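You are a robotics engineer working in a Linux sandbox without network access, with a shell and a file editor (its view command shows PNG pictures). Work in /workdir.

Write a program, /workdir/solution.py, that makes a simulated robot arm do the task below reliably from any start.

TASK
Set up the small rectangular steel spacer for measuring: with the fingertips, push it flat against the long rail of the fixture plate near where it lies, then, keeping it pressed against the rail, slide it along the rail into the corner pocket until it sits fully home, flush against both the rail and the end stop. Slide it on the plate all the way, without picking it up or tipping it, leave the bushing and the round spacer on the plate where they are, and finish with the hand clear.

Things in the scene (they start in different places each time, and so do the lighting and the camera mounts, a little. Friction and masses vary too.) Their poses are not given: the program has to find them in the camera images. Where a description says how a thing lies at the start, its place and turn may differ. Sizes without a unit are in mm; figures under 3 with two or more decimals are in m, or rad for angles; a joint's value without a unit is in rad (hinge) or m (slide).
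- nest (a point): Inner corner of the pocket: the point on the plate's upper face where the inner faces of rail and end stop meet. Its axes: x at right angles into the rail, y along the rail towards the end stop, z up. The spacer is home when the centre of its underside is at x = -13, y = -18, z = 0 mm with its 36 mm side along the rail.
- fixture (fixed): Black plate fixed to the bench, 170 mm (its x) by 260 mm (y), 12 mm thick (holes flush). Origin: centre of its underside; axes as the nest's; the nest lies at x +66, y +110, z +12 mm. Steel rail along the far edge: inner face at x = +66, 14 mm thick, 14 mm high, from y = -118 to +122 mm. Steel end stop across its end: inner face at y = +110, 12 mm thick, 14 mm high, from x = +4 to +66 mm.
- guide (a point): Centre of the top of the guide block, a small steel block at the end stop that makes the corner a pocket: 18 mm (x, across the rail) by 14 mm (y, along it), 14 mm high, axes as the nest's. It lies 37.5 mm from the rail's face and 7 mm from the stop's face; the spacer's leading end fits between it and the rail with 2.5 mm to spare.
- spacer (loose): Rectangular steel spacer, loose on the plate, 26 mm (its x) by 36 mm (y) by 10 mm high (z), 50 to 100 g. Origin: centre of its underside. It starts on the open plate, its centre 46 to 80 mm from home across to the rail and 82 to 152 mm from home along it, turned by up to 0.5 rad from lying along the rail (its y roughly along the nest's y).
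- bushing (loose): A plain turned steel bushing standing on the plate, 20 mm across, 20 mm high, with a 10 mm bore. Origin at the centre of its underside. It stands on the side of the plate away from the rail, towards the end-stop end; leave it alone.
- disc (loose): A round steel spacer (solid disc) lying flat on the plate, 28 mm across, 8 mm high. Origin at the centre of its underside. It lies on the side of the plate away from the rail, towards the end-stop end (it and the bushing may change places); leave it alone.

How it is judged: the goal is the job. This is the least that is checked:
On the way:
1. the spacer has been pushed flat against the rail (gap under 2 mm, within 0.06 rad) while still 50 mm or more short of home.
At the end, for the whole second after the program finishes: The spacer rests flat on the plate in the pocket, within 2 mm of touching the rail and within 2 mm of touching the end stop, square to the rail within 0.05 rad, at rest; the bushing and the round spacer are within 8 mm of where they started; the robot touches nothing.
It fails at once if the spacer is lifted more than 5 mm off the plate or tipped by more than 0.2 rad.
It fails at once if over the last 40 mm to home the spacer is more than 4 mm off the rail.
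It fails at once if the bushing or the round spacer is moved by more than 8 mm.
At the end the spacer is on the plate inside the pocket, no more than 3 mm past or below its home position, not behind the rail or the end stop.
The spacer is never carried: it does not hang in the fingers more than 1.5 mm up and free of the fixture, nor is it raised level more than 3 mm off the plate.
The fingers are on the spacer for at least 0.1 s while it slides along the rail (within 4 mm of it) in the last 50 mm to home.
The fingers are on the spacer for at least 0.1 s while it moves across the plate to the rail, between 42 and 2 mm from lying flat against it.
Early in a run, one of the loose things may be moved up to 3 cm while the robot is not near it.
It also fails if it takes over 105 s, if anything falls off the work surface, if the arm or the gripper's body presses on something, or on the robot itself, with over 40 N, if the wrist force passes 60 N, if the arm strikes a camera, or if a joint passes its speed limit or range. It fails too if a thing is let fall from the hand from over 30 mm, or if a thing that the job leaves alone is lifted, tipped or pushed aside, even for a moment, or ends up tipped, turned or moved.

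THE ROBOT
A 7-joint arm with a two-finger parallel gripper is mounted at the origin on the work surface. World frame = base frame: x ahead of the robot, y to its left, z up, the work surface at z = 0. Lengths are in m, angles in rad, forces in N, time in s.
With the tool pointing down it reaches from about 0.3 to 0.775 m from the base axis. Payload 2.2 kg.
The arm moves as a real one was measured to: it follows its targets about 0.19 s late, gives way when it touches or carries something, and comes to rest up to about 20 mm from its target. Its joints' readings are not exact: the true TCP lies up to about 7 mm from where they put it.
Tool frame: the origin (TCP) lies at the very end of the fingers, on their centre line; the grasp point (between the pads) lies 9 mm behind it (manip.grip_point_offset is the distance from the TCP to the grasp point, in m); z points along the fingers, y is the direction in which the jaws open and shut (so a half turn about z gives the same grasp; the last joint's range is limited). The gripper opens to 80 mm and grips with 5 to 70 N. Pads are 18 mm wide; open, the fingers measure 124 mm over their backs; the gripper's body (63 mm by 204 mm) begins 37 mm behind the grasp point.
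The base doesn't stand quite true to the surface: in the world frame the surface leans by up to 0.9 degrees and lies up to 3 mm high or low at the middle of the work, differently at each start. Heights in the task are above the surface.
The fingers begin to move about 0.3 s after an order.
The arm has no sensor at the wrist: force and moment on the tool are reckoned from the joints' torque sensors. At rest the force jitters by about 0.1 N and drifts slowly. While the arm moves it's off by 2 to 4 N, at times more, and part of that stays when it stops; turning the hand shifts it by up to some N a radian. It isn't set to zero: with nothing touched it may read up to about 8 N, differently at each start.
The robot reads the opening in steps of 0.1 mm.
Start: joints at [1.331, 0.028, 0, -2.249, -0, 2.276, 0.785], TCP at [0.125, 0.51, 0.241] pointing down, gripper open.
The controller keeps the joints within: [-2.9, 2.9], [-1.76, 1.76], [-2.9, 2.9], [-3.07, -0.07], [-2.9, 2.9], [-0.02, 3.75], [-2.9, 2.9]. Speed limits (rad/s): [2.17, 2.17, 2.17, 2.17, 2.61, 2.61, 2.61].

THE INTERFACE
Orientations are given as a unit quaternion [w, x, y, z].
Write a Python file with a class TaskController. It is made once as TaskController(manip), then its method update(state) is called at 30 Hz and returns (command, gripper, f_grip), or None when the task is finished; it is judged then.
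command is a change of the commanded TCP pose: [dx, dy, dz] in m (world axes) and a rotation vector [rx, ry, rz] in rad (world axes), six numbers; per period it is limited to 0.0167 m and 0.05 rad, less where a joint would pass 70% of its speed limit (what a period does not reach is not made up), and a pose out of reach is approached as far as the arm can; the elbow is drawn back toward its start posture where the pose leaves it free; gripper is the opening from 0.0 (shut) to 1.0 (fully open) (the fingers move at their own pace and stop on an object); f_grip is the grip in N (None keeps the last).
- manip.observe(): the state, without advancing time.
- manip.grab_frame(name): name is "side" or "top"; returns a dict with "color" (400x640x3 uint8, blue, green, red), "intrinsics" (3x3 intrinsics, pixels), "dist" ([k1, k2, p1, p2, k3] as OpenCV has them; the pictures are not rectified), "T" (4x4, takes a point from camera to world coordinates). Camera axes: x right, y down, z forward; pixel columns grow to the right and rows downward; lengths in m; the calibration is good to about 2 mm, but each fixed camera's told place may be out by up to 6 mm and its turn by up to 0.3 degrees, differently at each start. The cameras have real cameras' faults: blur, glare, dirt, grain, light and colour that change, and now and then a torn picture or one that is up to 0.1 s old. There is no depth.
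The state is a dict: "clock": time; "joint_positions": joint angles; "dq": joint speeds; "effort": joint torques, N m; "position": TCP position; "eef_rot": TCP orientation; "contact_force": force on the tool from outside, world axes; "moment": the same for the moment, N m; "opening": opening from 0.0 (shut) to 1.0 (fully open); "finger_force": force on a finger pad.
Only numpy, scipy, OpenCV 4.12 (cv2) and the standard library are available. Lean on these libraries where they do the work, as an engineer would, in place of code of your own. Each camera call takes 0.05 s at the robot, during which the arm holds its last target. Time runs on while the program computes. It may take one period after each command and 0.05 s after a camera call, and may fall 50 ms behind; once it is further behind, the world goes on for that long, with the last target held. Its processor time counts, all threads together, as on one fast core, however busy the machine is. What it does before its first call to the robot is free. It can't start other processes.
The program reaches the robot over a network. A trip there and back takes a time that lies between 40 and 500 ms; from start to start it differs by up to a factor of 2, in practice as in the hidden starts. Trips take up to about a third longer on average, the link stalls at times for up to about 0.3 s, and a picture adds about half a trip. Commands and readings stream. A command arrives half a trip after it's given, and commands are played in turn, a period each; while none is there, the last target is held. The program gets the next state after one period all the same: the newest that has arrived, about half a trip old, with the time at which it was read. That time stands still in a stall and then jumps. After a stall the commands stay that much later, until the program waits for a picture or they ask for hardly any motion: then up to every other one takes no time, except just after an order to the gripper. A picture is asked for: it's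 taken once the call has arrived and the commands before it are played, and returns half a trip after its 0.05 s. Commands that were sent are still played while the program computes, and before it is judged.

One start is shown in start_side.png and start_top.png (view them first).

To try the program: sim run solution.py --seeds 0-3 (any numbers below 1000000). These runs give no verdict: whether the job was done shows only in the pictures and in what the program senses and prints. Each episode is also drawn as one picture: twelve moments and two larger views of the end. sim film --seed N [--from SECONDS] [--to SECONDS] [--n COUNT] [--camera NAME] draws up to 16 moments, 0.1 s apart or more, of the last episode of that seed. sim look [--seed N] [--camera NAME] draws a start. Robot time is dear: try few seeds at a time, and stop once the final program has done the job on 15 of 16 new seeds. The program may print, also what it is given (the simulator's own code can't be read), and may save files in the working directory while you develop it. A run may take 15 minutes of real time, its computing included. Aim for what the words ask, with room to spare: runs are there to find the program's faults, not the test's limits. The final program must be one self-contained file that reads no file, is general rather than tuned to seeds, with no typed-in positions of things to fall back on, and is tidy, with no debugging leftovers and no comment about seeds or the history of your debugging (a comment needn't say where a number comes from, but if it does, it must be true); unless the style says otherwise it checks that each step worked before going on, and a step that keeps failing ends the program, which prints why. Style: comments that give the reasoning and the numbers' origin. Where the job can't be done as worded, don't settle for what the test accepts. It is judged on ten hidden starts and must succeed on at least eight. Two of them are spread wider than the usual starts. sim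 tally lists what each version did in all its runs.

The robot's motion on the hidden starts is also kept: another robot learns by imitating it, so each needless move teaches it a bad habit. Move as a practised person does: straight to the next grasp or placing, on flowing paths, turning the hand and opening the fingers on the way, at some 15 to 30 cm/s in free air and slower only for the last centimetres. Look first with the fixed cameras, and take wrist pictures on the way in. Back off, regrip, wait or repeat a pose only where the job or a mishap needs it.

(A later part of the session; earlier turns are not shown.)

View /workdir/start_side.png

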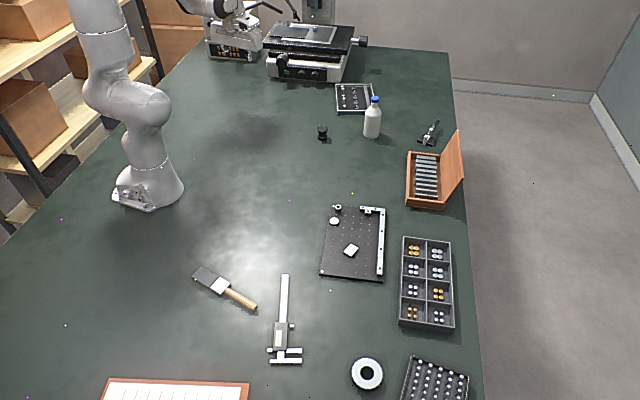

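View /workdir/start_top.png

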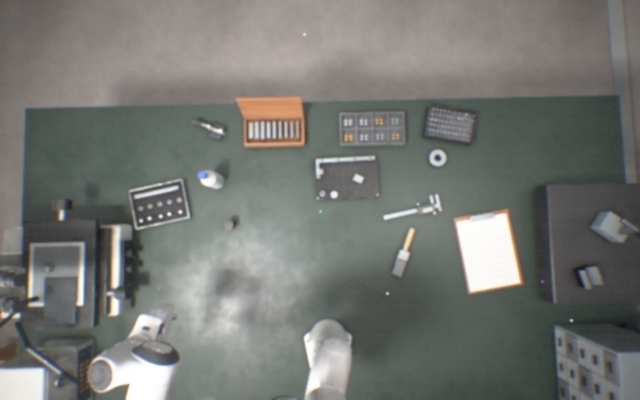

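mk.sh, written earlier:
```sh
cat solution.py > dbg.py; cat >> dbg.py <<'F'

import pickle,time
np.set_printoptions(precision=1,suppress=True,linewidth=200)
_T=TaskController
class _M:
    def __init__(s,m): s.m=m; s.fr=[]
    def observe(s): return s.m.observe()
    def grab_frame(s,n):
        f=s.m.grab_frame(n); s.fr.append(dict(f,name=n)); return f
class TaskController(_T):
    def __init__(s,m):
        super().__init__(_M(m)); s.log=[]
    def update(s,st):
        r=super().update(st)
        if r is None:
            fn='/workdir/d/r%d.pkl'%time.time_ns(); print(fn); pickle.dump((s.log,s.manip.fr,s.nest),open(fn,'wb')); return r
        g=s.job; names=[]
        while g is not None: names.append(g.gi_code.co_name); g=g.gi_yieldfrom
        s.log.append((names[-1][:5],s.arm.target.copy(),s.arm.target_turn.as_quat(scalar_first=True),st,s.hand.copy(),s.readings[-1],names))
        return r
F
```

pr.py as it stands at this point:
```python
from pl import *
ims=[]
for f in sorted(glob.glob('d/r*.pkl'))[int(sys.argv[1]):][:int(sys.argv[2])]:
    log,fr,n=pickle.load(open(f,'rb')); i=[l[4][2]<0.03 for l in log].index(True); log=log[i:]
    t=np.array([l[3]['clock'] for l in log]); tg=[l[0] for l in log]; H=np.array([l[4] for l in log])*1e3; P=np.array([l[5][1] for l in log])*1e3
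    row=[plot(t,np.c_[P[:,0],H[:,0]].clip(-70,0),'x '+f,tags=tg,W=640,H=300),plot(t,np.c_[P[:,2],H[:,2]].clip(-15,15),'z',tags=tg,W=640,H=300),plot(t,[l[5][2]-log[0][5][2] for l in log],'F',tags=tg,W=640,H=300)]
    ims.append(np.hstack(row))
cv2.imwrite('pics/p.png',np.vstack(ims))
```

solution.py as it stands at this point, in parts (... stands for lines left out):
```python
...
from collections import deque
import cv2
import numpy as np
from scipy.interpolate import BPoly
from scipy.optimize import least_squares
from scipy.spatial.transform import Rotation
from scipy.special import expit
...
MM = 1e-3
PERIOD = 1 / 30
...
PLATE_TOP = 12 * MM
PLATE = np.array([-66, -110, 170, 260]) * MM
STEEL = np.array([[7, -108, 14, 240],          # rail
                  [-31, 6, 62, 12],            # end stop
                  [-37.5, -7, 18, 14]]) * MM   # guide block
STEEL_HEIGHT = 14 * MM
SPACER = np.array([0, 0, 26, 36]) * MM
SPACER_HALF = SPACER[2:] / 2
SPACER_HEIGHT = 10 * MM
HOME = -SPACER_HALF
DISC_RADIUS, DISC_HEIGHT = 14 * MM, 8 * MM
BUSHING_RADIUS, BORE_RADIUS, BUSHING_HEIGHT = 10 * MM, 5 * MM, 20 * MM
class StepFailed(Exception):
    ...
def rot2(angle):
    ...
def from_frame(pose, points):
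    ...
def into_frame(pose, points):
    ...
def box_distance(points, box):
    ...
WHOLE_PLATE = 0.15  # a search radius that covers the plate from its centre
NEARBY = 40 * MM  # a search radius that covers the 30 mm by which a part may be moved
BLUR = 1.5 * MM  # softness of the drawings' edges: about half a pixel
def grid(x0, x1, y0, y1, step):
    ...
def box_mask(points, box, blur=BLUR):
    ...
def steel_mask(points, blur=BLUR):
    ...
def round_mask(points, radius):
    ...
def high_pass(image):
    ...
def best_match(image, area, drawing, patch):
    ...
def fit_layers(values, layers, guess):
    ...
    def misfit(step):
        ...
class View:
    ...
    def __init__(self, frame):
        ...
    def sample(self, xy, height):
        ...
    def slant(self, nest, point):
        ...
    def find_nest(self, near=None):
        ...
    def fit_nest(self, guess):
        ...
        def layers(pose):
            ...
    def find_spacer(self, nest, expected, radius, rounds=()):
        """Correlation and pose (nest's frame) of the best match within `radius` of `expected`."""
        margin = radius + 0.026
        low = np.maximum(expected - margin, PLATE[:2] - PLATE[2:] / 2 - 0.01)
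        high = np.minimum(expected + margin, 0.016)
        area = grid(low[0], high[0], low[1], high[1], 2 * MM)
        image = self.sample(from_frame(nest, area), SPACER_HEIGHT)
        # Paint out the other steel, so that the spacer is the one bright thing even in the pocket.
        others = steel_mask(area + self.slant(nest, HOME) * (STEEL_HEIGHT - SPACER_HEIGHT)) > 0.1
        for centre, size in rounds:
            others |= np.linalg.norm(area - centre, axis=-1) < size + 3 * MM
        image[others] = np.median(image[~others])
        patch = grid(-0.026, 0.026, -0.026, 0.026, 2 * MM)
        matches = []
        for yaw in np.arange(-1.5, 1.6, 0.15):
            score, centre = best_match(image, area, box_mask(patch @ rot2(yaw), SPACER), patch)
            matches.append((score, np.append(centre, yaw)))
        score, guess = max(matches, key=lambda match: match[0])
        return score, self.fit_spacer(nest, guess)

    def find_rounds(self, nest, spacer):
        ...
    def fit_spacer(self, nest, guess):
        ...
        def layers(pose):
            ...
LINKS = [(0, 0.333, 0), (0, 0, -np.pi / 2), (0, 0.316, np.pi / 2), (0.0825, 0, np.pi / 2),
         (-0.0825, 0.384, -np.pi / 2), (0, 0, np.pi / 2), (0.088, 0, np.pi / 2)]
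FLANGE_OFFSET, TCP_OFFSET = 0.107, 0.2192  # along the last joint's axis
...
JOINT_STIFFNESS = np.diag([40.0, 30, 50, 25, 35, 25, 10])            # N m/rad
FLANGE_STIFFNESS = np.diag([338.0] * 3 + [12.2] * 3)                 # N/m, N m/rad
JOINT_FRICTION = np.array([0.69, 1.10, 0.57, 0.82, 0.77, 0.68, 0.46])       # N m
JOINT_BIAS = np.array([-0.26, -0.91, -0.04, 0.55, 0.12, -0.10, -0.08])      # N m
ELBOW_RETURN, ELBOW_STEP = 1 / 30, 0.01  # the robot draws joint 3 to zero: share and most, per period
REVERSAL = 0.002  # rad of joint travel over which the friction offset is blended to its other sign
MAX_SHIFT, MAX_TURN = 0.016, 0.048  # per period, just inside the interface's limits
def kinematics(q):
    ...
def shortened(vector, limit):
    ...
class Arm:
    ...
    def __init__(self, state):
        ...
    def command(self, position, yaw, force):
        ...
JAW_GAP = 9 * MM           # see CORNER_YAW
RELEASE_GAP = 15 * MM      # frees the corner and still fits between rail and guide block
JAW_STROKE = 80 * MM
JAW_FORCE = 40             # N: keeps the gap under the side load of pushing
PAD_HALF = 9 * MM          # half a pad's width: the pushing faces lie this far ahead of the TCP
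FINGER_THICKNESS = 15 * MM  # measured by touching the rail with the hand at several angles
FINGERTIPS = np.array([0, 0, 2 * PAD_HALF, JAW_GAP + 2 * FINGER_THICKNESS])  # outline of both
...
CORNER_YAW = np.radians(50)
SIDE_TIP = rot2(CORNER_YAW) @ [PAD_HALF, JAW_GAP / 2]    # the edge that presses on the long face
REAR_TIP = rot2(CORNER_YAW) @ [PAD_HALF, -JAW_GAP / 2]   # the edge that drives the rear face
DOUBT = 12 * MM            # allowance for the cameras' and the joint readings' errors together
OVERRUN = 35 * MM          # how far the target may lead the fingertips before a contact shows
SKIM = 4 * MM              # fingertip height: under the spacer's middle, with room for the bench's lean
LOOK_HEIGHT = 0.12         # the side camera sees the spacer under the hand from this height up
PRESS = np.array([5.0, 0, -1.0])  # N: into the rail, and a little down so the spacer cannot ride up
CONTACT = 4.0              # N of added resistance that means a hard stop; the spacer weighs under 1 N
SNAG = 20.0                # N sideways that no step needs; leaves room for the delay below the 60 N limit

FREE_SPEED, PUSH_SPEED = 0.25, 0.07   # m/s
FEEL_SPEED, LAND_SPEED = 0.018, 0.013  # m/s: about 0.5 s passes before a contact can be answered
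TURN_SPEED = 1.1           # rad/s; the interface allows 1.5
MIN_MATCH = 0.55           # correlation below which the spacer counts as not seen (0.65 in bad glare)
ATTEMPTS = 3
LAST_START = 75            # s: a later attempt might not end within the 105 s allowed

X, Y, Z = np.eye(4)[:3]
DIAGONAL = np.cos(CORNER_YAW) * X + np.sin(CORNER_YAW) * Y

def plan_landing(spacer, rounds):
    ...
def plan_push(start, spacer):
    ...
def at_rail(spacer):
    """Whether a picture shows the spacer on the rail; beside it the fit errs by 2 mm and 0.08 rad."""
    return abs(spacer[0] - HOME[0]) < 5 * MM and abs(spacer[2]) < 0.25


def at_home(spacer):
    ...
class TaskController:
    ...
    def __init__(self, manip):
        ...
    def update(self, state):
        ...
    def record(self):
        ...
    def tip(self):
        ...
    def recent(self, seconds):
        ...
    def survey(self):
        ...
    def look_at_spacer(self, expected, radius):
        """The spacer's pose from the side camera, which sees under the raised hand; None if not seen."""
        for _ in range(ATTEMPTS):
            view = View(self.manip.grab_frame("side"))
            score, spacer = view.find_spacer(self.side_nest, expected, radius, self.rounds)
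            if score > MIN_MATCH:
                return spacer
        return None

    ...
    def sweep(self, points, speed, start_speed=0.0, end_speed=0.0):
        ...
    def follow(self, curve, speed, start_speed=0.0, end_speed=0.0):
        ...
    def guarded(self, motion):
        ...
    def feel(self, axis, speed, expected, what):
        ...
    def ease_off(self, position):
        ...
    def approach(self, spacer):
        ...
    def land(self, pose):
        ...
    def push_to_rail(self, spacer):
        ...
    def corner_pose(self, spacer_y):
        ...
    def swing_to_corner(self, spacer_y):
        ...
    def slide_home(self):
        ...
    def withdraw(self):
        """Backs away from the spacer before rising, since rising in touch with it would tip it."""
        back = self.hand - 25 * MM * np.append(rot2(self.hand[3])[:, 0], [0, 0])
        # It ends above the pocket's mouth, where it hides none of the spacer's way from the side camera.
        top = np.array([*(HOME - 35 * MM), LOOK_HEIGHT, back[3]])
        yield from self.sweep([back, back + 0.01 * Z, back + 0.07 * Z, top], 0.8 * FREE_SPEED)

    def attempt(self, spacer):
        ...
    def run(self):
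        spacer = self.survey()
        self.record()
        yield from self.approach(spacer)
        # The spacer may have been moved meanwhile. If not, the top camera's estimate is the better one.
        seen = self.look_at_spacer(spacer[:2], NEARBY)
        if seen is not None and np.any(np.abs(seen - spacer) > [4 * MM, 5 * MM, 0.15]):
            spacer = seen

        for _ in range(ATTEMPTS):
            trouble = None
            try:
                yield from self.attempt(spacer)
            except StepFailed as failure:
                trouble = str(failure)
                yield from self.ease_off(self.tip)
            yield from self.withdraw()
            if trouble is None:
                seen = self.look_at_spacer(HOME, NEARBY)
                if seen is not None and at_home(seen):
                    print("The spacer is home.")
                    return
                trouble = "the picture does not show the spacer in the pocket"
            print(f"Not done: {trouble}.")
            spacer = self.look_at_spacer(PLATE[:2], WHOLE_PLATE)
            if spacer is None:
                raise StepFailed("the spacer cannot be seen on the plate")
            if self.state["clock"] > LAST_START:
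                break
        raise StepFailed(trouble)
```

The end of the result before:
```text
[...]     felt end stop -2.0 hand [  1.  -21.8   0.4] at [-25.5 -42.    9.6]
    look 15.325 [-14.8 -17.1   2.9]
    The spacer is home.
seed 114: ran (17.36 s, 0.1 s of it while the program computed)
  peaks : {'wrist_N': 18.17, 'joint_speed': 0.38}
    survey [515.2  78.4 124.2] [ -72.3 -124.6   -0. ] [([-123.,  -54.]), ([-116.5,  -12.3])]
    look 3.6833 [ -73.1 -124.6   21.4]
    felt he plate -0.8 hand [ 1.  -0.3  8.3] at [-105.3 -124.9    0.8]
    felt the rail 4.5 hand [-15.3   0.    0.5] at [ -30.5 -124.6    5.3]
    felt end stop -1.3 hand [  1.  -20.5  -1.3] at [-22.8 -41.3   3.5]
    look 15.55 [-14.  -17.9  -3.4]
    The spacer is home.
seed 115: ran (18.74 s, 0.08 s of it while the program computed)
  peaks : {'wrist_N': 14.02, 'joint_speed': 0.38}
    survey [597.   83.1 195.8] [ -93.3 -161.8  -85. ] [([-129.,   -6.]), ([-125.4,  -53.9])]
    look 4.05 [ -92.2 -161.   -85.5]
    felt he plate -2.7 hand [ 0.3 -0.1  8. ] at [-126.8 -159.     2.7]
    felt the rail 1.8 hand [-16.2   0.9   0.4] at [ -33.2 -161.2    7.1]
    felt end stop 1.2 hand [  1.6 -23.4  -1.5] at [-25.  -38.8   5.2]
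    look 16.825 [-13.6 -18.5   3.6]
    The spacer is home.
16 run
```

```bash
cd /workdir; cp dbg.py ex7.py; cat >> ex7.py <<'E'
_run=_T.run
def topcheck(s):
    h=s.hand.copy()
    yield from s.sweep([h+0.05*Z,np.array([-0.15,-0.33,0.2,0])],0.25)
    for i in range(15): yield
    for i in range(2):
        v=View(s.manip.grab_frame('top')); n=v.find_nest(s.nest); print('TOP',v.find_spacer(n,HOME,0.02,s.rounds)[1]*1e3,[c*1e3 for c,_ in v.find_rounds(n,np.r_[HOME,0])])
    s.manip.grab_frame('side')
    yield from s.sweep([h+0.05*Z,h],0.25)
def run(s):
    yield from _run(s); yield from topcheck(s)
    yield from s.attempt(np.array([-.013,-.026,0])); yield from s.withdraw(); s.look_at_spacer(HOME,NEARBY); yield from topcheck(s)
_T.run=run
E
sim run ex7.py --seeds 102,110,112 | grep -e ran -e survey -e TOP -e look -e stop -e Giv | sed s/array//g
cat > z2.py <<'E'
import pickle,glob,re
from solution import *
ims=[]
for f in re.findall(r'/workdir/d/r\d+.pkl',open('final.txt').read()):
    fr=pickle.load(open(f,'rb'))[1]; n=View(fr[1]).find_nest(View(fr[0]).find_nest()); v=View(fr[-1]); v.image=fr[-1]['color']
    a=grid(-.065,.025,-.07,.025,.0004); im=v.sample(from_frame(n,a),0.01)
    cv2.polylines(im,[((np.array([[1,1],[1,-1],[-1,-1],[-1,1]])*SPACER_HALF+HOME-a[0,0])/.0004).astype('i4')],True,(0,0,255)); ims.append(im[::-1])
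cv2.imwrite('pics/p.png',np.vstack([np.hstack(ims[:8]),np.hstack(ims[8:])]))
E
python3 z2.py; grep 'seed 103 drawn' final.txt
```

View /workdir/pics/p.png

```text
seed 102: ran (33.02 s, 0.09 s of it while the program computed)
    survey [532.7 215.4 237. ] [ -77.9 -123.5 -131.6] [([-131.,  -12.]), ([-123.2,  -53.3])]
    look 3.2083 [ -77.1 -123.8 -130.9]
    felt end stop 3.5 hand [  1.1 -25.3  -0.5] at [-27.  -36.5   4.8]
    look 15.2833 [-13.6 -20.3  30.5]
    TOP [-13.3 -17.3  15.8] [([-131.,   -8.]), ([-123.2,  -51.3])]
    TOP [-13.4 -17.3  14.6] [([-131.,   -8.]), ([-123.2,  -51.3])]
    felt end stop -9.6 hand [  9.1 -18.    2. ] at [-19.  -49.6   8.6]
    look 26.4083 [-13.8 -20.   37.6]
    TOP [-13.3 -17.3  15.8] [([-131.,   -8.]), ([-123.2,  -51.3])]
    TOP [-13.4 -17.3  15.6] [([-131.,   -8.]), ([-123.2,  -51.3])]
seed 110: ran (32.42 s, 0.09 s of it while the program computed)
    survey [591.  266.6 251. ] [ -87.  -148.6  127.7] [([-131.,   -6.]), ([-119.8,  -47.4])]
    look 3.3167 [ -86.9 -149.3  150.4]
    felt end stop -0.1 hand [  1.4 -19.9  -0.4] at [-19.9 -40.1   7.2]
    look 15.4167 [-14.2 -20.2  56.2]
    TOP [-13.4 -17.4  19.7] [([-131.,   -4.]), ([-117.8,  -45.3])]
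    TOP [-13.4 -17.4  20.7] [([-131.,   -4.]), ([-117.8,  -45.3])]
    felt end stop -10.3 hand [  7.9 -16.3   1.6] at [-13.4 -50.3  11.4]
    look 25.7333 [-14.2 -20.1  54.7]
    TOP [-13.4 -17.4  21.6] [([-131.,   -4.]), ([-117.8,  -45.3])]
    TOP [-13.4 -17.3  21.1] [([-131.,   -4.]), ([-117.8,  -45.3])]
seed 112: ran (35.17 s, 0.07 s of it while the program computed)
    survey [ 712.6   98.9 -291. ] [ -90.7 -135.1 -229.3] [([-117.,  -48.]), ([-128. ,   -3.5])]
    look 3.9167 [ -89.1 -135.7 -195.4]
    felt end stop -2.7 hand [  1.1 -21.9  -0.5] at [-24.7 -42.7   4.7]
    look 16.2833 [-15.  -17.7  42.3]
    TOP [-13.5 -17.9   8.6] [([-117.,  -46.]), ([-128. ,    0.5])]
    TOP [-13.5 -17.9  11.3] [([-117.,  -46.]), ([-128. ,    0.5])]
    felt end stop -9.4 hand [  1.4 -11.8  -3.2] at [-24.4 -49.4   3.8]
    look 27.6167 [-15.  -17.7  42.3]
    TOP [-13.5 -17.9   6.5] [([-117.,  -46.]), ([-128. ,    0.5])]
    TOP [-13.5 -17.8  10.6] [([-117.,  -46.]), ([-128. ,    0.5])]
seed 103 drawn, picture: /workdir/pics/film_73_103.png
```

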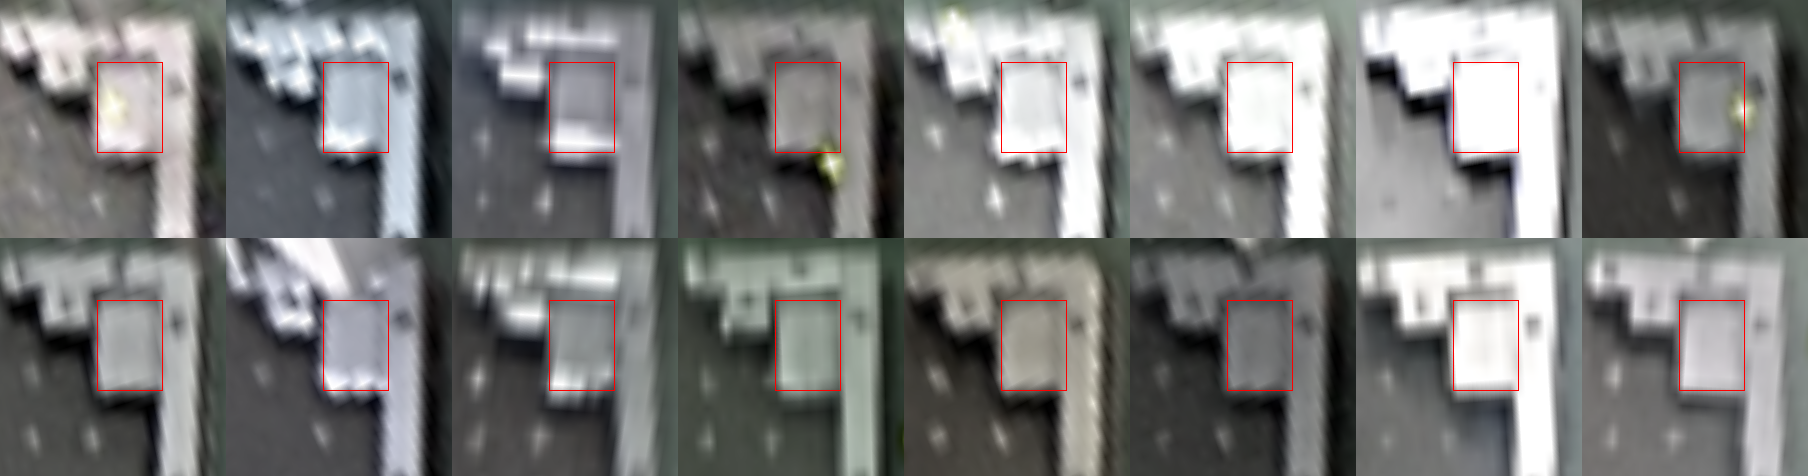

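```bash
cd /workdir; cat > z3.py <<'E'
import pickle,glob
from solution import *
np.set_printoptions(precision=1,suppress=True)
for f in sorted(glob.glob('d/r*.pkl'))[-3:]:
    fr=pickle.load(open(f,'rb'))[1]; T=[View(x) for x in fr if x['name']=='top']; n=T[0].find_nest()
    print(n*1e3,[c*1e3 for c,_ in T[0].find_rounds(n,T[0].find_spacer(n,PLATE[:2],.15)[1])])
    for v in T[1::2]: print('  ',v.find_spacer(n,HOME,.02)[1]*1e3,[c*1e3 for c,_ in v.find_rounds(n,np.r_[HOME,0])])
E
python3 z3.py
python3 - <<'E'
s=open('solution.py').read()
def rep(a,b):
    global s
    assert a in s,a
    s=s.replace(a,b)
rep('''from the side camera.
        top = np.array([*(HOME - 35 * MM), LOOK_HEIGHT, back[3]])''','''from the side camera,
        # and 30 mm higher than need be, because the arm still lags when the picture is taken.
        top = np.array([*(HOME - 35 * MM), LOOK_HEIGHT + 30 * MM, back[3]])''')
rep('''                seen = self.look_at_spacer(HOME, NEARBY)
                if seen is not None and at_home(seen):
''','''                # One faulty picture is no reason to touch the spacer again, so it gets a second look.
                looks = (self.look_at_spacer(HOME, NEARBY) for _ in range(2))
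                if any(seen is not None and at_home(seen) for seen in looks):
''')
rep("the fit errs by 2 mm and 0.08 rad","the fit errs by some 2 mm, 0.08 rad")
open('solution.py','w').write(s)
E
sim run solution.py --seeds 200-215 > final2.txt; grep -v -e drawn -e printed final2.txt | sed 's/(forces smoothed.*limit)//' | paste - - - ; grep drawn final2.txt | head -3; sim tally | tail -5
```

```text
[583.6 267.8 250.3] [array([-131.,   -6.]), array([-119.8,  -47.4])]
   [-13.5 -18.3  19.3] [array([-131.,   -6.]), array([-117.8,  -47.4])]
   [-13.5 -18.2  19.6] [array([-131.,   -6.]), array([-117.8,  -47.4])]
[534.4 222.2 237.2] [array([-131.,  -12.]), array([-123.2,  -53.3])]
   [-13.4 -18.1  14.7] [array([-131.,  -12.]), array([-123.2,  -53.3])]
   [-13.4 -18.1  14.1] [array([-131.,  -12.]), array([-123.2,  -53.3])]
[ 711.8  104.  -288.5] [array([-117.,  -48.]), array([-128. ,   -3.5])]
   [-13.6 -18.7  12.7] [array([-117.,  -48.]), array([-128. ,   -3.5])]
   [-13.6 -18.8  11.5] [array([-117.,  -48.]), array([-128. ,   -3.5])]
seed 200: ran (17.88 s, 0.1 s of it while the program computed)	  peaks : {'wrist_N': 14.33, 'joint_speed': 0.39}	    The spacer is home.
seed 201: ran (18.77 s, 0.1 s of it while the program computed)	  peaks : {'wrist_N': 16.56, 'joint_speed': 0.39}	    The spacer is home.
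seed 202: ran (44.26 s, 0.11 s of it while the program computed)	  peaks : {'wrist_N': 19.7, 'joint_speed': 0.39}	    Not done: the picture does not show the spacer in the pocket.
    Not done: the picture does not show the spacer in the pocket.	    Not done: the picture does not show the spacer in the pocket.	    Giving up: the picture does not show the spacer in the pocket.
seed 203: ran (16.32 s, 0.1 s of it while the program computed)	  peaks : {'wrist_N': 15.0, 'joint_speed': 0.38}	    The spacer is home.
seed 204: ran (16.27 s, 0.07 s of it while the program computed)	  peaks : {'wrist_N': 17.77, 'joint_speed': 0.38}	    The spacer is home.
seed 205: ran (18.22 s, 0.08 s of it while the program computed)	  peaks : {'wrist_N': 17.8, 'joint_speed': 0.38}	    The spacer is home.
seed 206: ran (18.56 s, 0.09 s of it while the program computed)	  peaks : {'wrist_N': 12.61, 'joint_speed': 0.39}	    The spacer is home.
seed 207: ran (16.43 s, 0.07 s of it while the program computed)	  peaks : {'wrist_N': 15.73, 'joint_speed': 0.39}	    The spacer is home.
seed 208: ran (17.78 s, 0.07 s of it while the program computed)	  peaks : {'wrist_N': 19.23, 'joint_speed': 0.37}	    The spacer is home.
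seed 209: ran (17.97 s, 0.08 s of it while the program computed)	  peaks : {'wrist_N': 13.36, 'joint_speed': 0.39}	    The spacer is home.
seed 210: ran (17.53 s, 0.07 s of it while the program computed)	  peaks : {'wrist_N': 13.6, 'joint_speed': 0.39}	    The spacer is home.
seed 211: ran (17.52 s, 0.07 s of it while the program computed)	  peaks : {'wrist_N': 12.98, 'joint_speed': 0.39}	    The spacer is home.
seed 212: ran (17.71 s, 0.07 s of it while the program computed)	  peaks : {'wrist_N': 11.99, 'joint_speed': 0.39}	    The spacer is home.
seed 213: ran (18.95 s, 0.07 s of it while the program computed)	  peaks : {'wrist_N': 15.12, 'joint_speed': 0.39}	    The spacer is home.
seed 214: ran (17.27 s, 0.07 s of it while the program computed)	  peaks : {'wrist_N': 13.45, 'joint_speed': 0.39}	    The spacer is home.
seed 215: ran (16.92 s, 0.07 s of it while the program computed)	  peaks : {'wrist_N': 13.84, 'joint_speed': 0.38}	    The spacer is home.
16 run		
seed 200 drawn, picture: /workdir/pics/film_92_200.png
seed 201 drawn, picture: /workdir/pics/film_92_201.png
seed 202 drawn, picture: /workdir/pics/film_92_202.png
version 13, ex6.py: 2 runs, on seeds 8,11; peak wrist force 19 N, highest fall 0 mm, largest shift of a thing to be left alone 0 mm
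version 14, ex6.py: 2 runs, on seeds 8,11; peak wrist force 19 N, highest fall 0 mm, largest shift of a thing to be left alone 0 mm
version 15, dbg.py: 18 runs, on seeds 9,12,100-115; peak wrist force 20 N, highest fall 0 mm, largest shift of a thing to be left alone 0 mm
version 16, ex7.py: 3 runs, on seeds 102,110,112; peak wrist force 18 N, highest fall 0 mm, largest shift of a thing to be left alone 0 mm
version 17, solution.py as it stands: 16 runs, on seeds 200-215; peak wrist force 20 N, highest fall 0 mm, largest shift of a thing to be left alone 0 mm
```

```bash
cd /workdir; sh mk.sh; sim run dbg.py --seeds 202 > o.txt; sed s/array//g o.txt; cat > z4.py <<'E'
import pickle,re
from solution import *
fr=pickle.load(open(re.findall(r'/workdir/d/r\d+.pkl',open('o.txt').read())[0],'rb'))[1]
tn=View(fr[0]).find_nest(); n=View(fr[1]).find_nest(tn); print(tn,n); ims=[]
for f in fr[:5]+fr[-1:]:
    v=View(f); v.image=f['color']; a=grid(-.14,.04,-.26,.04,.0006); im=v.sample(from_frame(tn if f['name']=='top' else n,a),0.01)
    for b in list(STEEL)+[np.r_[HOME,SPACER[2:]]]: cv2.polylines(im,[((np.array([[1,1],[1,-1],[-1,-1],[-1,1]])*b[2:]/2+b[:2]-a[0,0])/.0006).astype('i4')],True,(0,0,255))
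    ims.append(im[::-1])
cv2.imwrite('pics/p.png',np.hstack(ims))
E
python3 z4.py
```

View /workdir/pics/p.png

View /workdir/pics/film_92_202.png

```text
seed 202: ran (44.26 s, 0.11 s of it while the program computed)
  peaks (forces smoothed over 0.04 s; joint_speed as a share of its limit): {'wrist_N': 19.7, 'joint_speed': 0.39}
  printed:
    survey [494.4  -8.7 112.3] [ -82.6 -140.   341.6] [([-129.,    0.]), ([-124.3,  -53.4])]
    look 4.3583 [ -84.7 -139.1  322. ]
    felt he plate -0.3 hand [ 0.8 -0.3 10. ] at [-113.8 -151.7    0.3]
    felt the rail -0.7 hand [-15.1   0.4   0.2] at [ -35.7 -138.3    4.6]
    felt end stop -3.1 hand [  1.1 -19.9  -0.1] at [-28.  -43.1   4.2]
    look 16.5667 None
    look 16.5667 None
    Not done: the picture does not show the spacer in the pocket.
    look 16.5667 [-14.6 -16.1 -19.3]
    felt he plate -0.8 hand [ 3.2  1.3 11. ] at [-41.3 -55.2   0.8]
    felt end stop -1.2 hand [  1.1 -16.2  -1. ] at [-28.  -41.2   3.8]
    look 27.6 None
    look 27.6 None
    Not done: the picture does not show the spacer in the pocket.
    look 27.6 [-14.6 -16.2 -18.9]
    felt he plate -0.8 hand [ 2.6 -1.  11.3] at [-41.9 -57.6   0.8]
    felt end stop -1.0 hand [  1.  -17.2  -0.9] at [-28.  -41.    3.9]
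    look 38.9083 None
    look 38.9083 None
    Not done: the picture does not show the spacer in the pocket.
    look 38.9083 [-14.6 -16.2 -19.2]
    Giving up: the picture does not show the spacer in the pocket.
    /workdir/d/r1799222770750720470.pkl
seed 202 drawn, picture: /workdir/pics/film_93_202.png
1 run
[ 0.49219824 -0.0100632   0.11308502] [ 0.49664757 -0.00616089  0.1111941 ]
```

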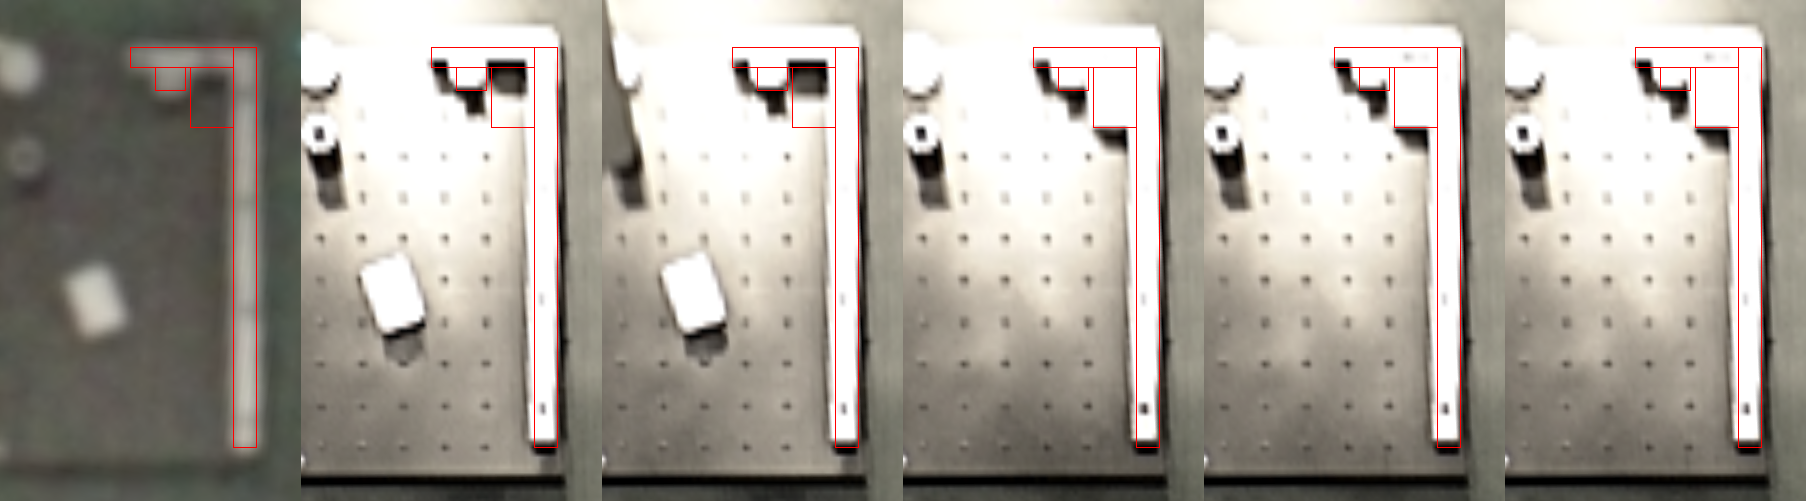

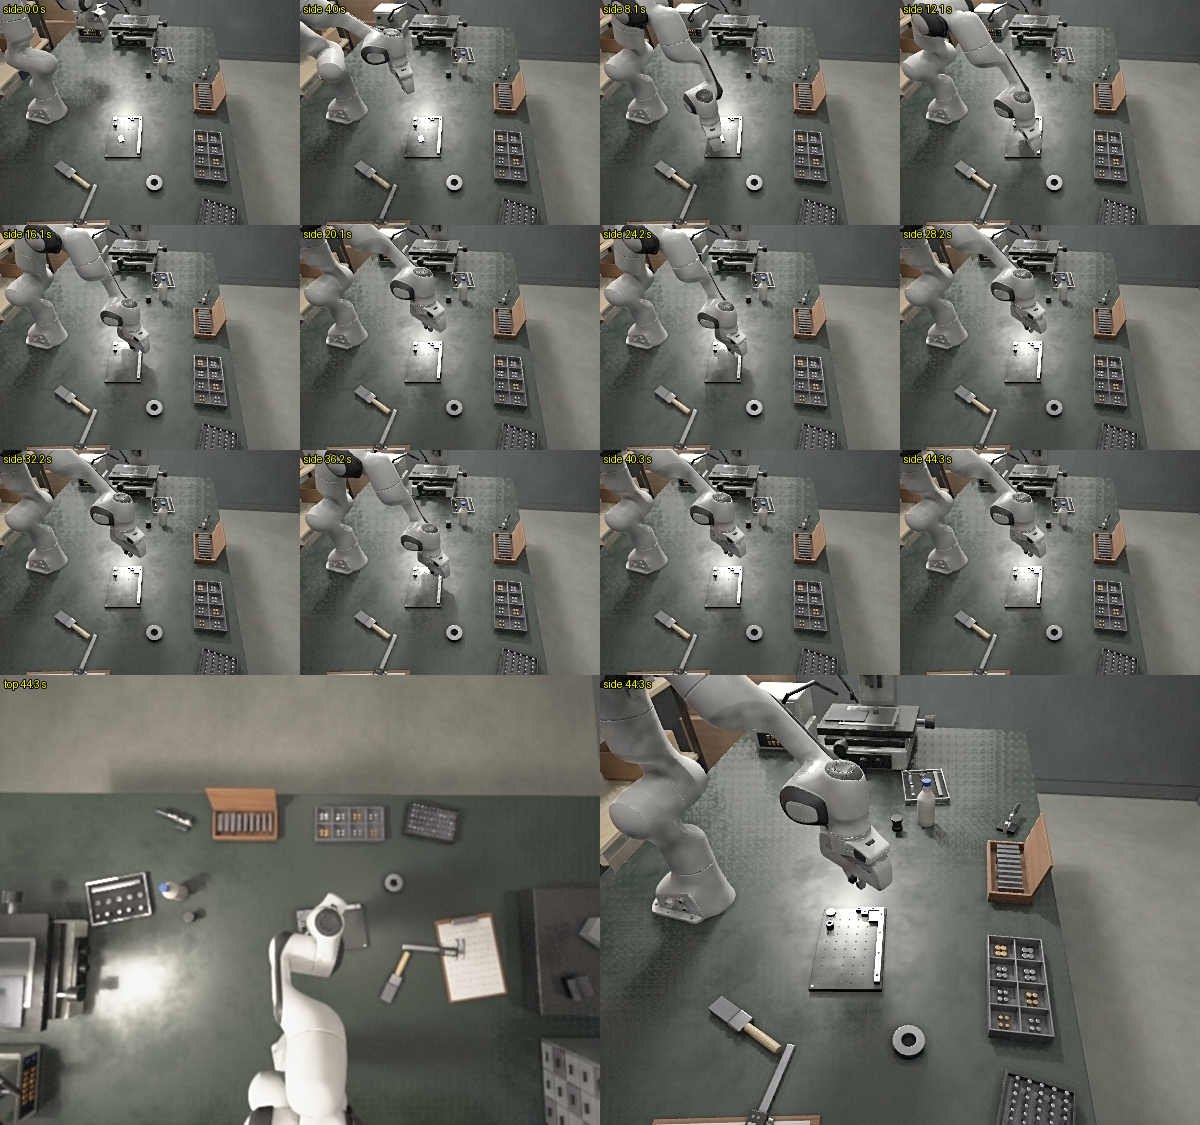

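```bash
cd /workdir; cp solution.py old.py; python3 - <<'E'
s=open('solution.py').read()
def rep(a,b):
    global s
    assert a in s,a
    s=s.replace(a,b)
rep('''        others = steel_mask(area + self.slant(nest, HOME) * (STEEL_HEIGHT - SPACER_HEIGHT)) > 0.1
''','''        slant = self.slant(nest, expected)
        others = steel_mask(area + slant * (STEEL_HEIGHT - SPACER_HEIGHT)) > 0.1
''')
rep('''            score, centre = best_match(image, area, box_mask(patch @ rot2(yaw), SPACER), patch)
''','''            # Where glare whitens the plate, the dark face towards the camera is all that still shows.
            top = box_mask(patch @ rot2(yaw), SPACER)
            sides = np.maximum(box_mask((patch - slant * SPACER_HEIGHT) @ rot2(yaw), SPACER) - top, 0)
            score, centre = best_match(image, area, top - sides, patch)
''')
a=s.index("            if trouble is None:\n"); b=s.index("            if self.state[\"clock\"] > LAST")
s=s[:a]+'''            spacer = self.look_at_spacer(HOME, NEARBY)
            if spacer is None or not at_home(spacer):
                spacer = self.look_at_spacer(PLATE[:2], WHOLE_PLATE)
            if spacer is None:
                raise StepFailed(trouble or "the end stop was felt, but the spacer cannot be seen")
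            if trouble is None and at_home(spacer):
                print("The spacer is home.")
                return
            trouble = trouble or "the picture does not show the spacer in the pocket"
            print(f"Not done: {trouble}.")
'''+s[b:]
open('solution.py','w').write(s)
E
cat > z5.py <<'E'
import pickle,glob,old,solution as new,numpy as np
np.set_printoptions(precision=0,suppress=True,linewidth=200); seen=set()
for f in sorted(glob.glob('d/r*.pkl'))[::-1]:
    fr=pickle.load(open(f,'rb'))[1]; t=new.View(fr[0]); tn=t.find_nest(); k=tuple((tn[:2]*200).round())
    if k in seen: continue
    seen.add(k); sn=new.View(fr[1]).find_nest(tn); row=[]; S=[x for x in fr if x['name']=='side']
    for M in (old,new):
        a,sp=M.View(fr[0]).find_spacer(tn,M.PLATE[:2],.15); r=t.find_rounds(tn,sp)
        b,s2=M.View(S[1]).find_spacer(sn,sp[:2],.04,r); c,s3=M.View(S[-1]).find_spacer(sn,M.HOME,.04,r); d,s4=M.View(S[-1]).find_spacer(sn,M.PLATE[:2],.15,r); e,s5=M.View(S[0]).find_spacer(sn,M.HOME,.04,r)
        row.append('%.2f %.2f %s | %.2f %d %.2f %d | empty %.2f %d'%(a,b,str((s2-sp)[:2]*1e3).ljust(9),c,M.at_home(s3),d,M.at_home(s4),e,M.at_home(s5)))
    print('   ||   '.join(row))
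E
python3 z5.py
```

```text
0.97 0.72 [-2.  1.] | 0.35 0 0.67 1 | empty 0.36 0   ||   0.96 0.84 [-2.  1.] | 0.45 1 0.72 1 | empty 0.41 0
0.96 0.91 [ 2. -1.] | 0.86 1 0.85 1 | empty 0.38 0   ||   0.95 0.93 [ 2. -0.] | 0.86 1 0.85 1 | empty 0.24 0
0.97 0.85 [ 1. -0.] | 0.84 1 0.80 1 | empty 0.36 0   ||   0.96 0.87 [ 1. -0.] | 0.87 1 0.83 1 | empty 0.20 0
0.96 0.94 [ 0. -1.] | 0.85 1 0.83 1 | empty 0.47 0   ||   0.94 0.86 [ 0. -0.] | 0.86 1 0.85 1 | empty 0.26 0
0.97 0.91 [1. 1.]   | 0.90 1 0.91 1 | empty 0.38 0   ||   0.96 0.96 [1. 1.]   | 0.88 1 0.86 1 | empty 0.21 0
0.97 0.95 [-1.  0.] | 0.91 1 0.92 1 | empty 0.43 0   ||   0.96 0.94 [-1. -0.] | 0.88 1 0.89 1 | empty 0.22 0
0.97 0.89 [0. 0.]   | 0.87 1 0.81 1 | empty 0.30 0   ||   0.96 0.93 [1. 0.]   | 0.87 1 0.82 1 | empty 0.16 0
0.97 0.97 [ 0. -0.] | 0.89 1 0.87 1 | empty 0.35 0   ||   0.97 0.94 [ 0. -0.] | 0.82 1 0.82 1 | empty 0.21 0
0.95 0.93 [0. 0.]   | 0.89 1 0.88 1 | empty 0.35 0   ||   0.93 0.93 [0. 0.]   | 0.87 1 0.87 1 | empty 0.26 0
0.97 0.92 [-1. -3.] | 0.84 1 0.87 1 | empty 0.33 0   ||   0.96 0.94 [-1. -3.] | 0.86 1 0.88 1 | empty 0.19 0
0.97 0.73 [ 2. -1.] | 0.69 1 0.73 1 | empty 0.39 0   ||   0.95 0.86 [ 2. -1.] | 0.77 1 0.79 1 | empty 0.23 0
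0.96 0.94 [0. 0.]   | 0.93 1 0.93 1 | empty 0.33 0   ||   0.96 0.95 [0. 0.]   | 0.87 1 0.87 1 | empty 0.17 0
0.96 0.94 [-1.  1.] | 0.89 1 0.93 1 | empty 0.37 0   ||   0.94 0.96 [-1.  1.] | 0.88 1 0.90 1 | empty 0.23 0
0.97 0.92 [-1. -1.] | 0.87 1 0.87 1 | empty 0.36 0   ||   0.97 0.94 [-1. -1.] | 0.87 1 0.87 1 | empty 0.19 0
0.96 0.94 [-1.  2.] | 0.83 1 0.78 1 | empty 0.26 0   ||   0.95 0.96 [-1.  2.] | 0.82 1 0.77 1 | empty 0.17 0
0.97 0.92 [-1. -1.] | 0.82 1 0.76 1 | empty 0.25 0   ||   0.96 0.95 [-1. -1.] | 0.82 1 0.77 1 | empty 0.13 0
0.95 0.94 [-0.  1.] | 0.87 1 0.86 1 | empty 0.36 0   ||   0.95 0.94 [0. 1.]   | 0.86 1 0.85 1 | empty 0.26 0
0.91 0.92 [1. 0.]   | 0.86 1 0.86 1 | empty 0.33 0   ||   0.88 0.95 [1. 0.]   | 0.89 1 0.86 1 | empty 0.21 0
0.96 0.97 [-0.  0.] | 0.93 1 0.92 1 | empty 0.41 0   ||   0.95 0.93 [-0.  0.] | 0.87 1 0.86 1 | empty 0.27 0
0.96 0.95 [1. 1.]   | 0.89 1 0.89 1 | empty 0.38 0   ||   0.95 0.93 [1. 1.]   | 0.86 1 0.86 1 | empty 0.25 0
0.97 0.88 [-1. -1.] | 0.91 1 0.92 1 | empty 0.40 0   ||   0.96 0.93 [-1. -1.] | 0.90 1 0.90 1 | empty 0.34 0
0.97 0.90 [-2. -1.] | 0.89 1 0.87 1 | empty 0.35 0   ||   0.96 0.93 [-2. -1.] | 0.87 1 0.85 1 | empty 0.21 0
0.98 0.84 [ 1. -4.] | 0.67 1 0.63 1 | empty 0.33 0   ||   0.96 0.86 [ 1. -4.] | 0.74 1 0.72 1 | empty 0.18 0
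0.96 0.90 [-1. -2.] | 0.87 1 0.90 1 | empty 0.38 0   ||   0.94 0.94 [-1. -2.] | 0.87 1 0.89 1 | empty 0.26 0
0.97 0.94 [ 0. -1.] | 0.81 1 0.86 1 | empty 0.53 0   ||   0.97 0.95 [-0. -1.] | 0.79 1 0.80 1 | empty 0.39 0
0.97 0.92 [1. 1.]   | 0.84 1 0.87 1 | empty 0.44 0   ||   0.96 0.96 [1. 1.]   | 0.85 1 0.85 1 | empty 0.23 0
0.97 0.93 [-2. -1.] | 0.83 1 0.79 1 | empty 0.27 0   ||   0.96 0.96 [-2. -1.] | 0.84 1 0.81 1 | empty 0.16 0
0.96 0.92 [ 0. -1.] | 0.88 1 0.90 1 | empty 0.36 0   ||   0.96 0.94 [ 0. -1.] | 0.86 1 0.86 1 | empty 0.16 0
0.97 0.80 [-1.  1.] | 0.80 1 0.68 1 | empty 0.31 0   ||   0.96 0.88 [-1.  0.] | 0.80 1 0.66 1 | empty 0.20 0
0.98 0.89 [0. 0.]   | 0.83 1 0.80 1 | empty 0.39 0   ||   0.97 0.96 [0. 0.]   | 0.85 1 0.83 1 | empty 0.24 0
```

```bash
cd /workdir; sed -i 's/# correlation below which the spacer counts as not seen (0.65 in bad glare)/# least correlation that counts as the spacer; the empty pocket gives up to 0.4/' solution.py; sim run solution.py --seeds 202,300-315 > final3.txt; grep -v -e drawn -e printed final3.txt | sed 's/(forces smoothed.*limit)//' | paste - - - ; sim tally | tail -1; grep -n -e DBG -e 'open(' -e seed solution.py; python3 - <<'E'
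import re,cv2,numpy as np
fs=re.findall(r'/workdir/pics/film\S+',open('/workdir/final3.txt').read())[1:]
ims=[cv2.resize(cv2.imread(f)[790:1040,830:1040],None,fx=1.15,fy=1.15,interpolation=cv2.INTER_CUBIC) for f in fs]
cv2.imwrite('/workdir/pics/p.png',np.vstack([np.hstack(ims[:8]),np.hstack(ims[8:])]))
E
```

View /workdir/pics/p.png

```text
seed 202: ran (20.22 s, 0.11 s of it while the program computed)	  peaks : {'wrist_N': 19.7, 'joint_speed': 0.39}	    The spacer is home.
seed 300: ran (16.97 s, 0.07 s of it while the program computed)	  peaks : {'wrist_N': 17.74, 'joint_speed': 0.37}	    The spacer is home.
seed 301: ran (17.82 s, 0.08 s of it while the program computed)	  peaks : {'wrist_N': 13.06, 'joint_speed': 0.39}	    The spacer is home.
seed 302: ran (18.75 s, 0.07 s of it while the program computed)	  peaks : {'wrist_N': 15.0, 'joint_speed': 0.38}	    The spacer is home.
seed 303: ran (18.35 s, 0.07 s of it while the program computed)	  peaks : {'wrist_N': 20.64, 'joint_speed': 0.37}	    The spacer is home.
seed 304: ran (18.88 s, 0.07 s of it while the program computed)	  peaks : {'wrist_N': 17.85, 'joint_speed': 0.39}	    The spacer is home.
seed 305: ran (18.17 s, 0.07 s of it while the program computed)	  peaks : {'wrist_N': 14.71, 'joint_speed': 0.39}	    The spacer is home.
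seed 306: ran (17.69 s, 0.07 s of it while the program computed)	  peaks : {'wrist_N': 16.57, 'joint_speed': 0.39}	    The spacer is home.
seed 307: ran (18.11 s, 0.07 s of it while the program computed)	  peaks : {'wrist_N': 17.91, 'joint_speed': 0.38}	    The spacer is home.
seed 308: ran (19.27 s, 0.07 s of it while the program computed)	  peaks : {'wrist_N': 13.57, 'joint_speed': 0.39}	    The spacer is home.
seed 309: ran (17.27 s, 0.07 s of it while the program computed)	  peaks : {'wrist_N': 13.9, 'joint_speed': 0.39}	    The spacer is home.
seed 310: ran (17.95 s, 0.07 s of it while the program computed)	  peaks : {'wrist_N': 14.23, 'joint_speed': 0.39}	    The spacer is home.
seed 311: ran (17.64 s, 0.07 s of it while the program computed)	  peaks : {'wrist_N': 15.82, 'joint_speed': 0.39}	    The spacer is home.
seed 312: ran (17.51 s, 0.07 s of it while the program computed)	  peaks : {'wrist_N': 12.57, 'joint_speed': 0.39}	    The spacer is home.
seed 313: ran (17.56 s, 0.07 s of it while the program computed)	  peaks : {'wrist_N': 13.25, 'joint_speed': 0.39}	    The spacer is home.
seed 314: ran (21.08 s, 0.07 s of it while the program computed)	  peaks : {'wrist_N': 12.9, 'joint_speed': 0.4}	    The spacer is home.
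seed 315: ran (17.71 s, 0.07 s of it while the program computed)	  peaks : {'wrist_N': 15.08, 'joint_speed': 0.39}	    The spacer is home.
17 run		
version 19, solution.py as it stands: 17 runs, on seeds 202,300-315; peak wrist force 21 N, highest fall 0 mm, largest shift of a thing to be left alone 0 mm
```

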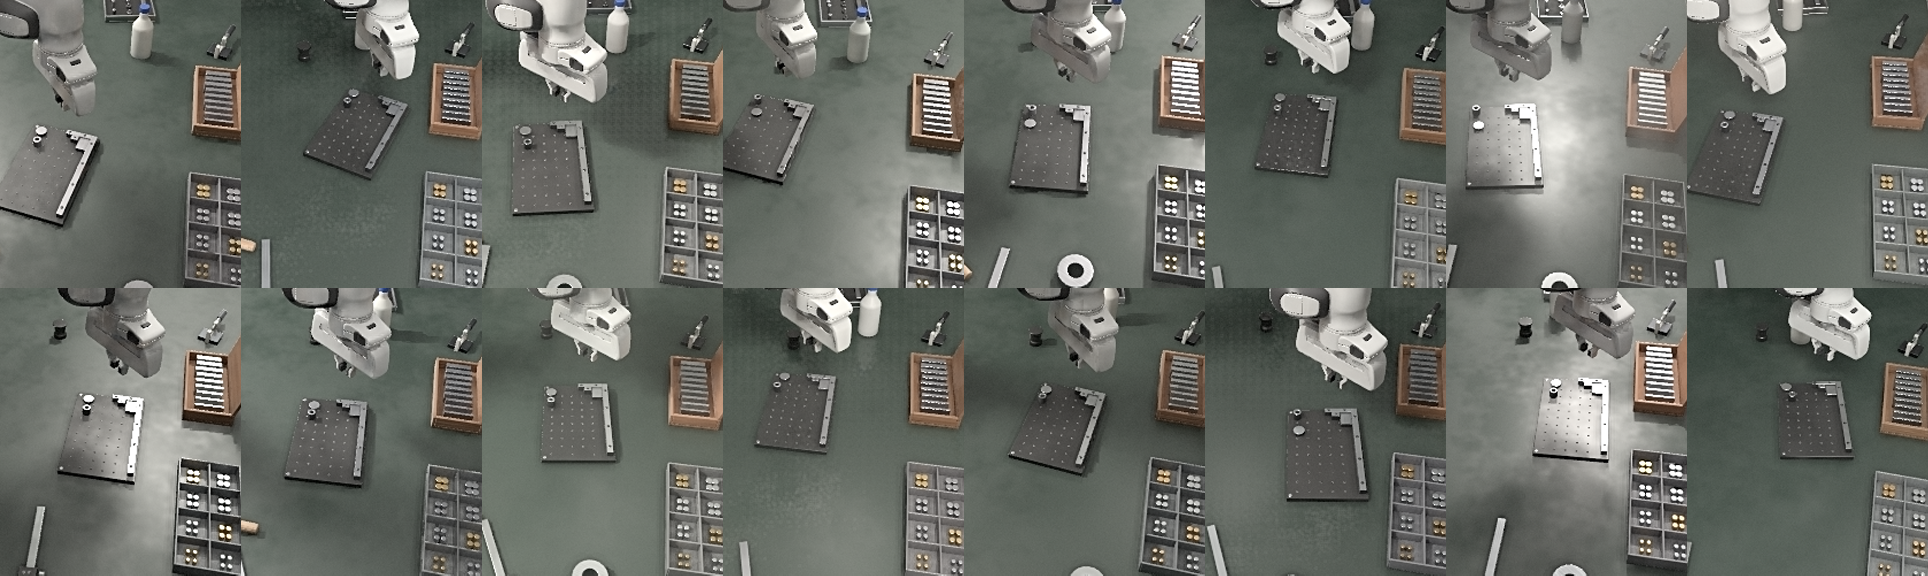

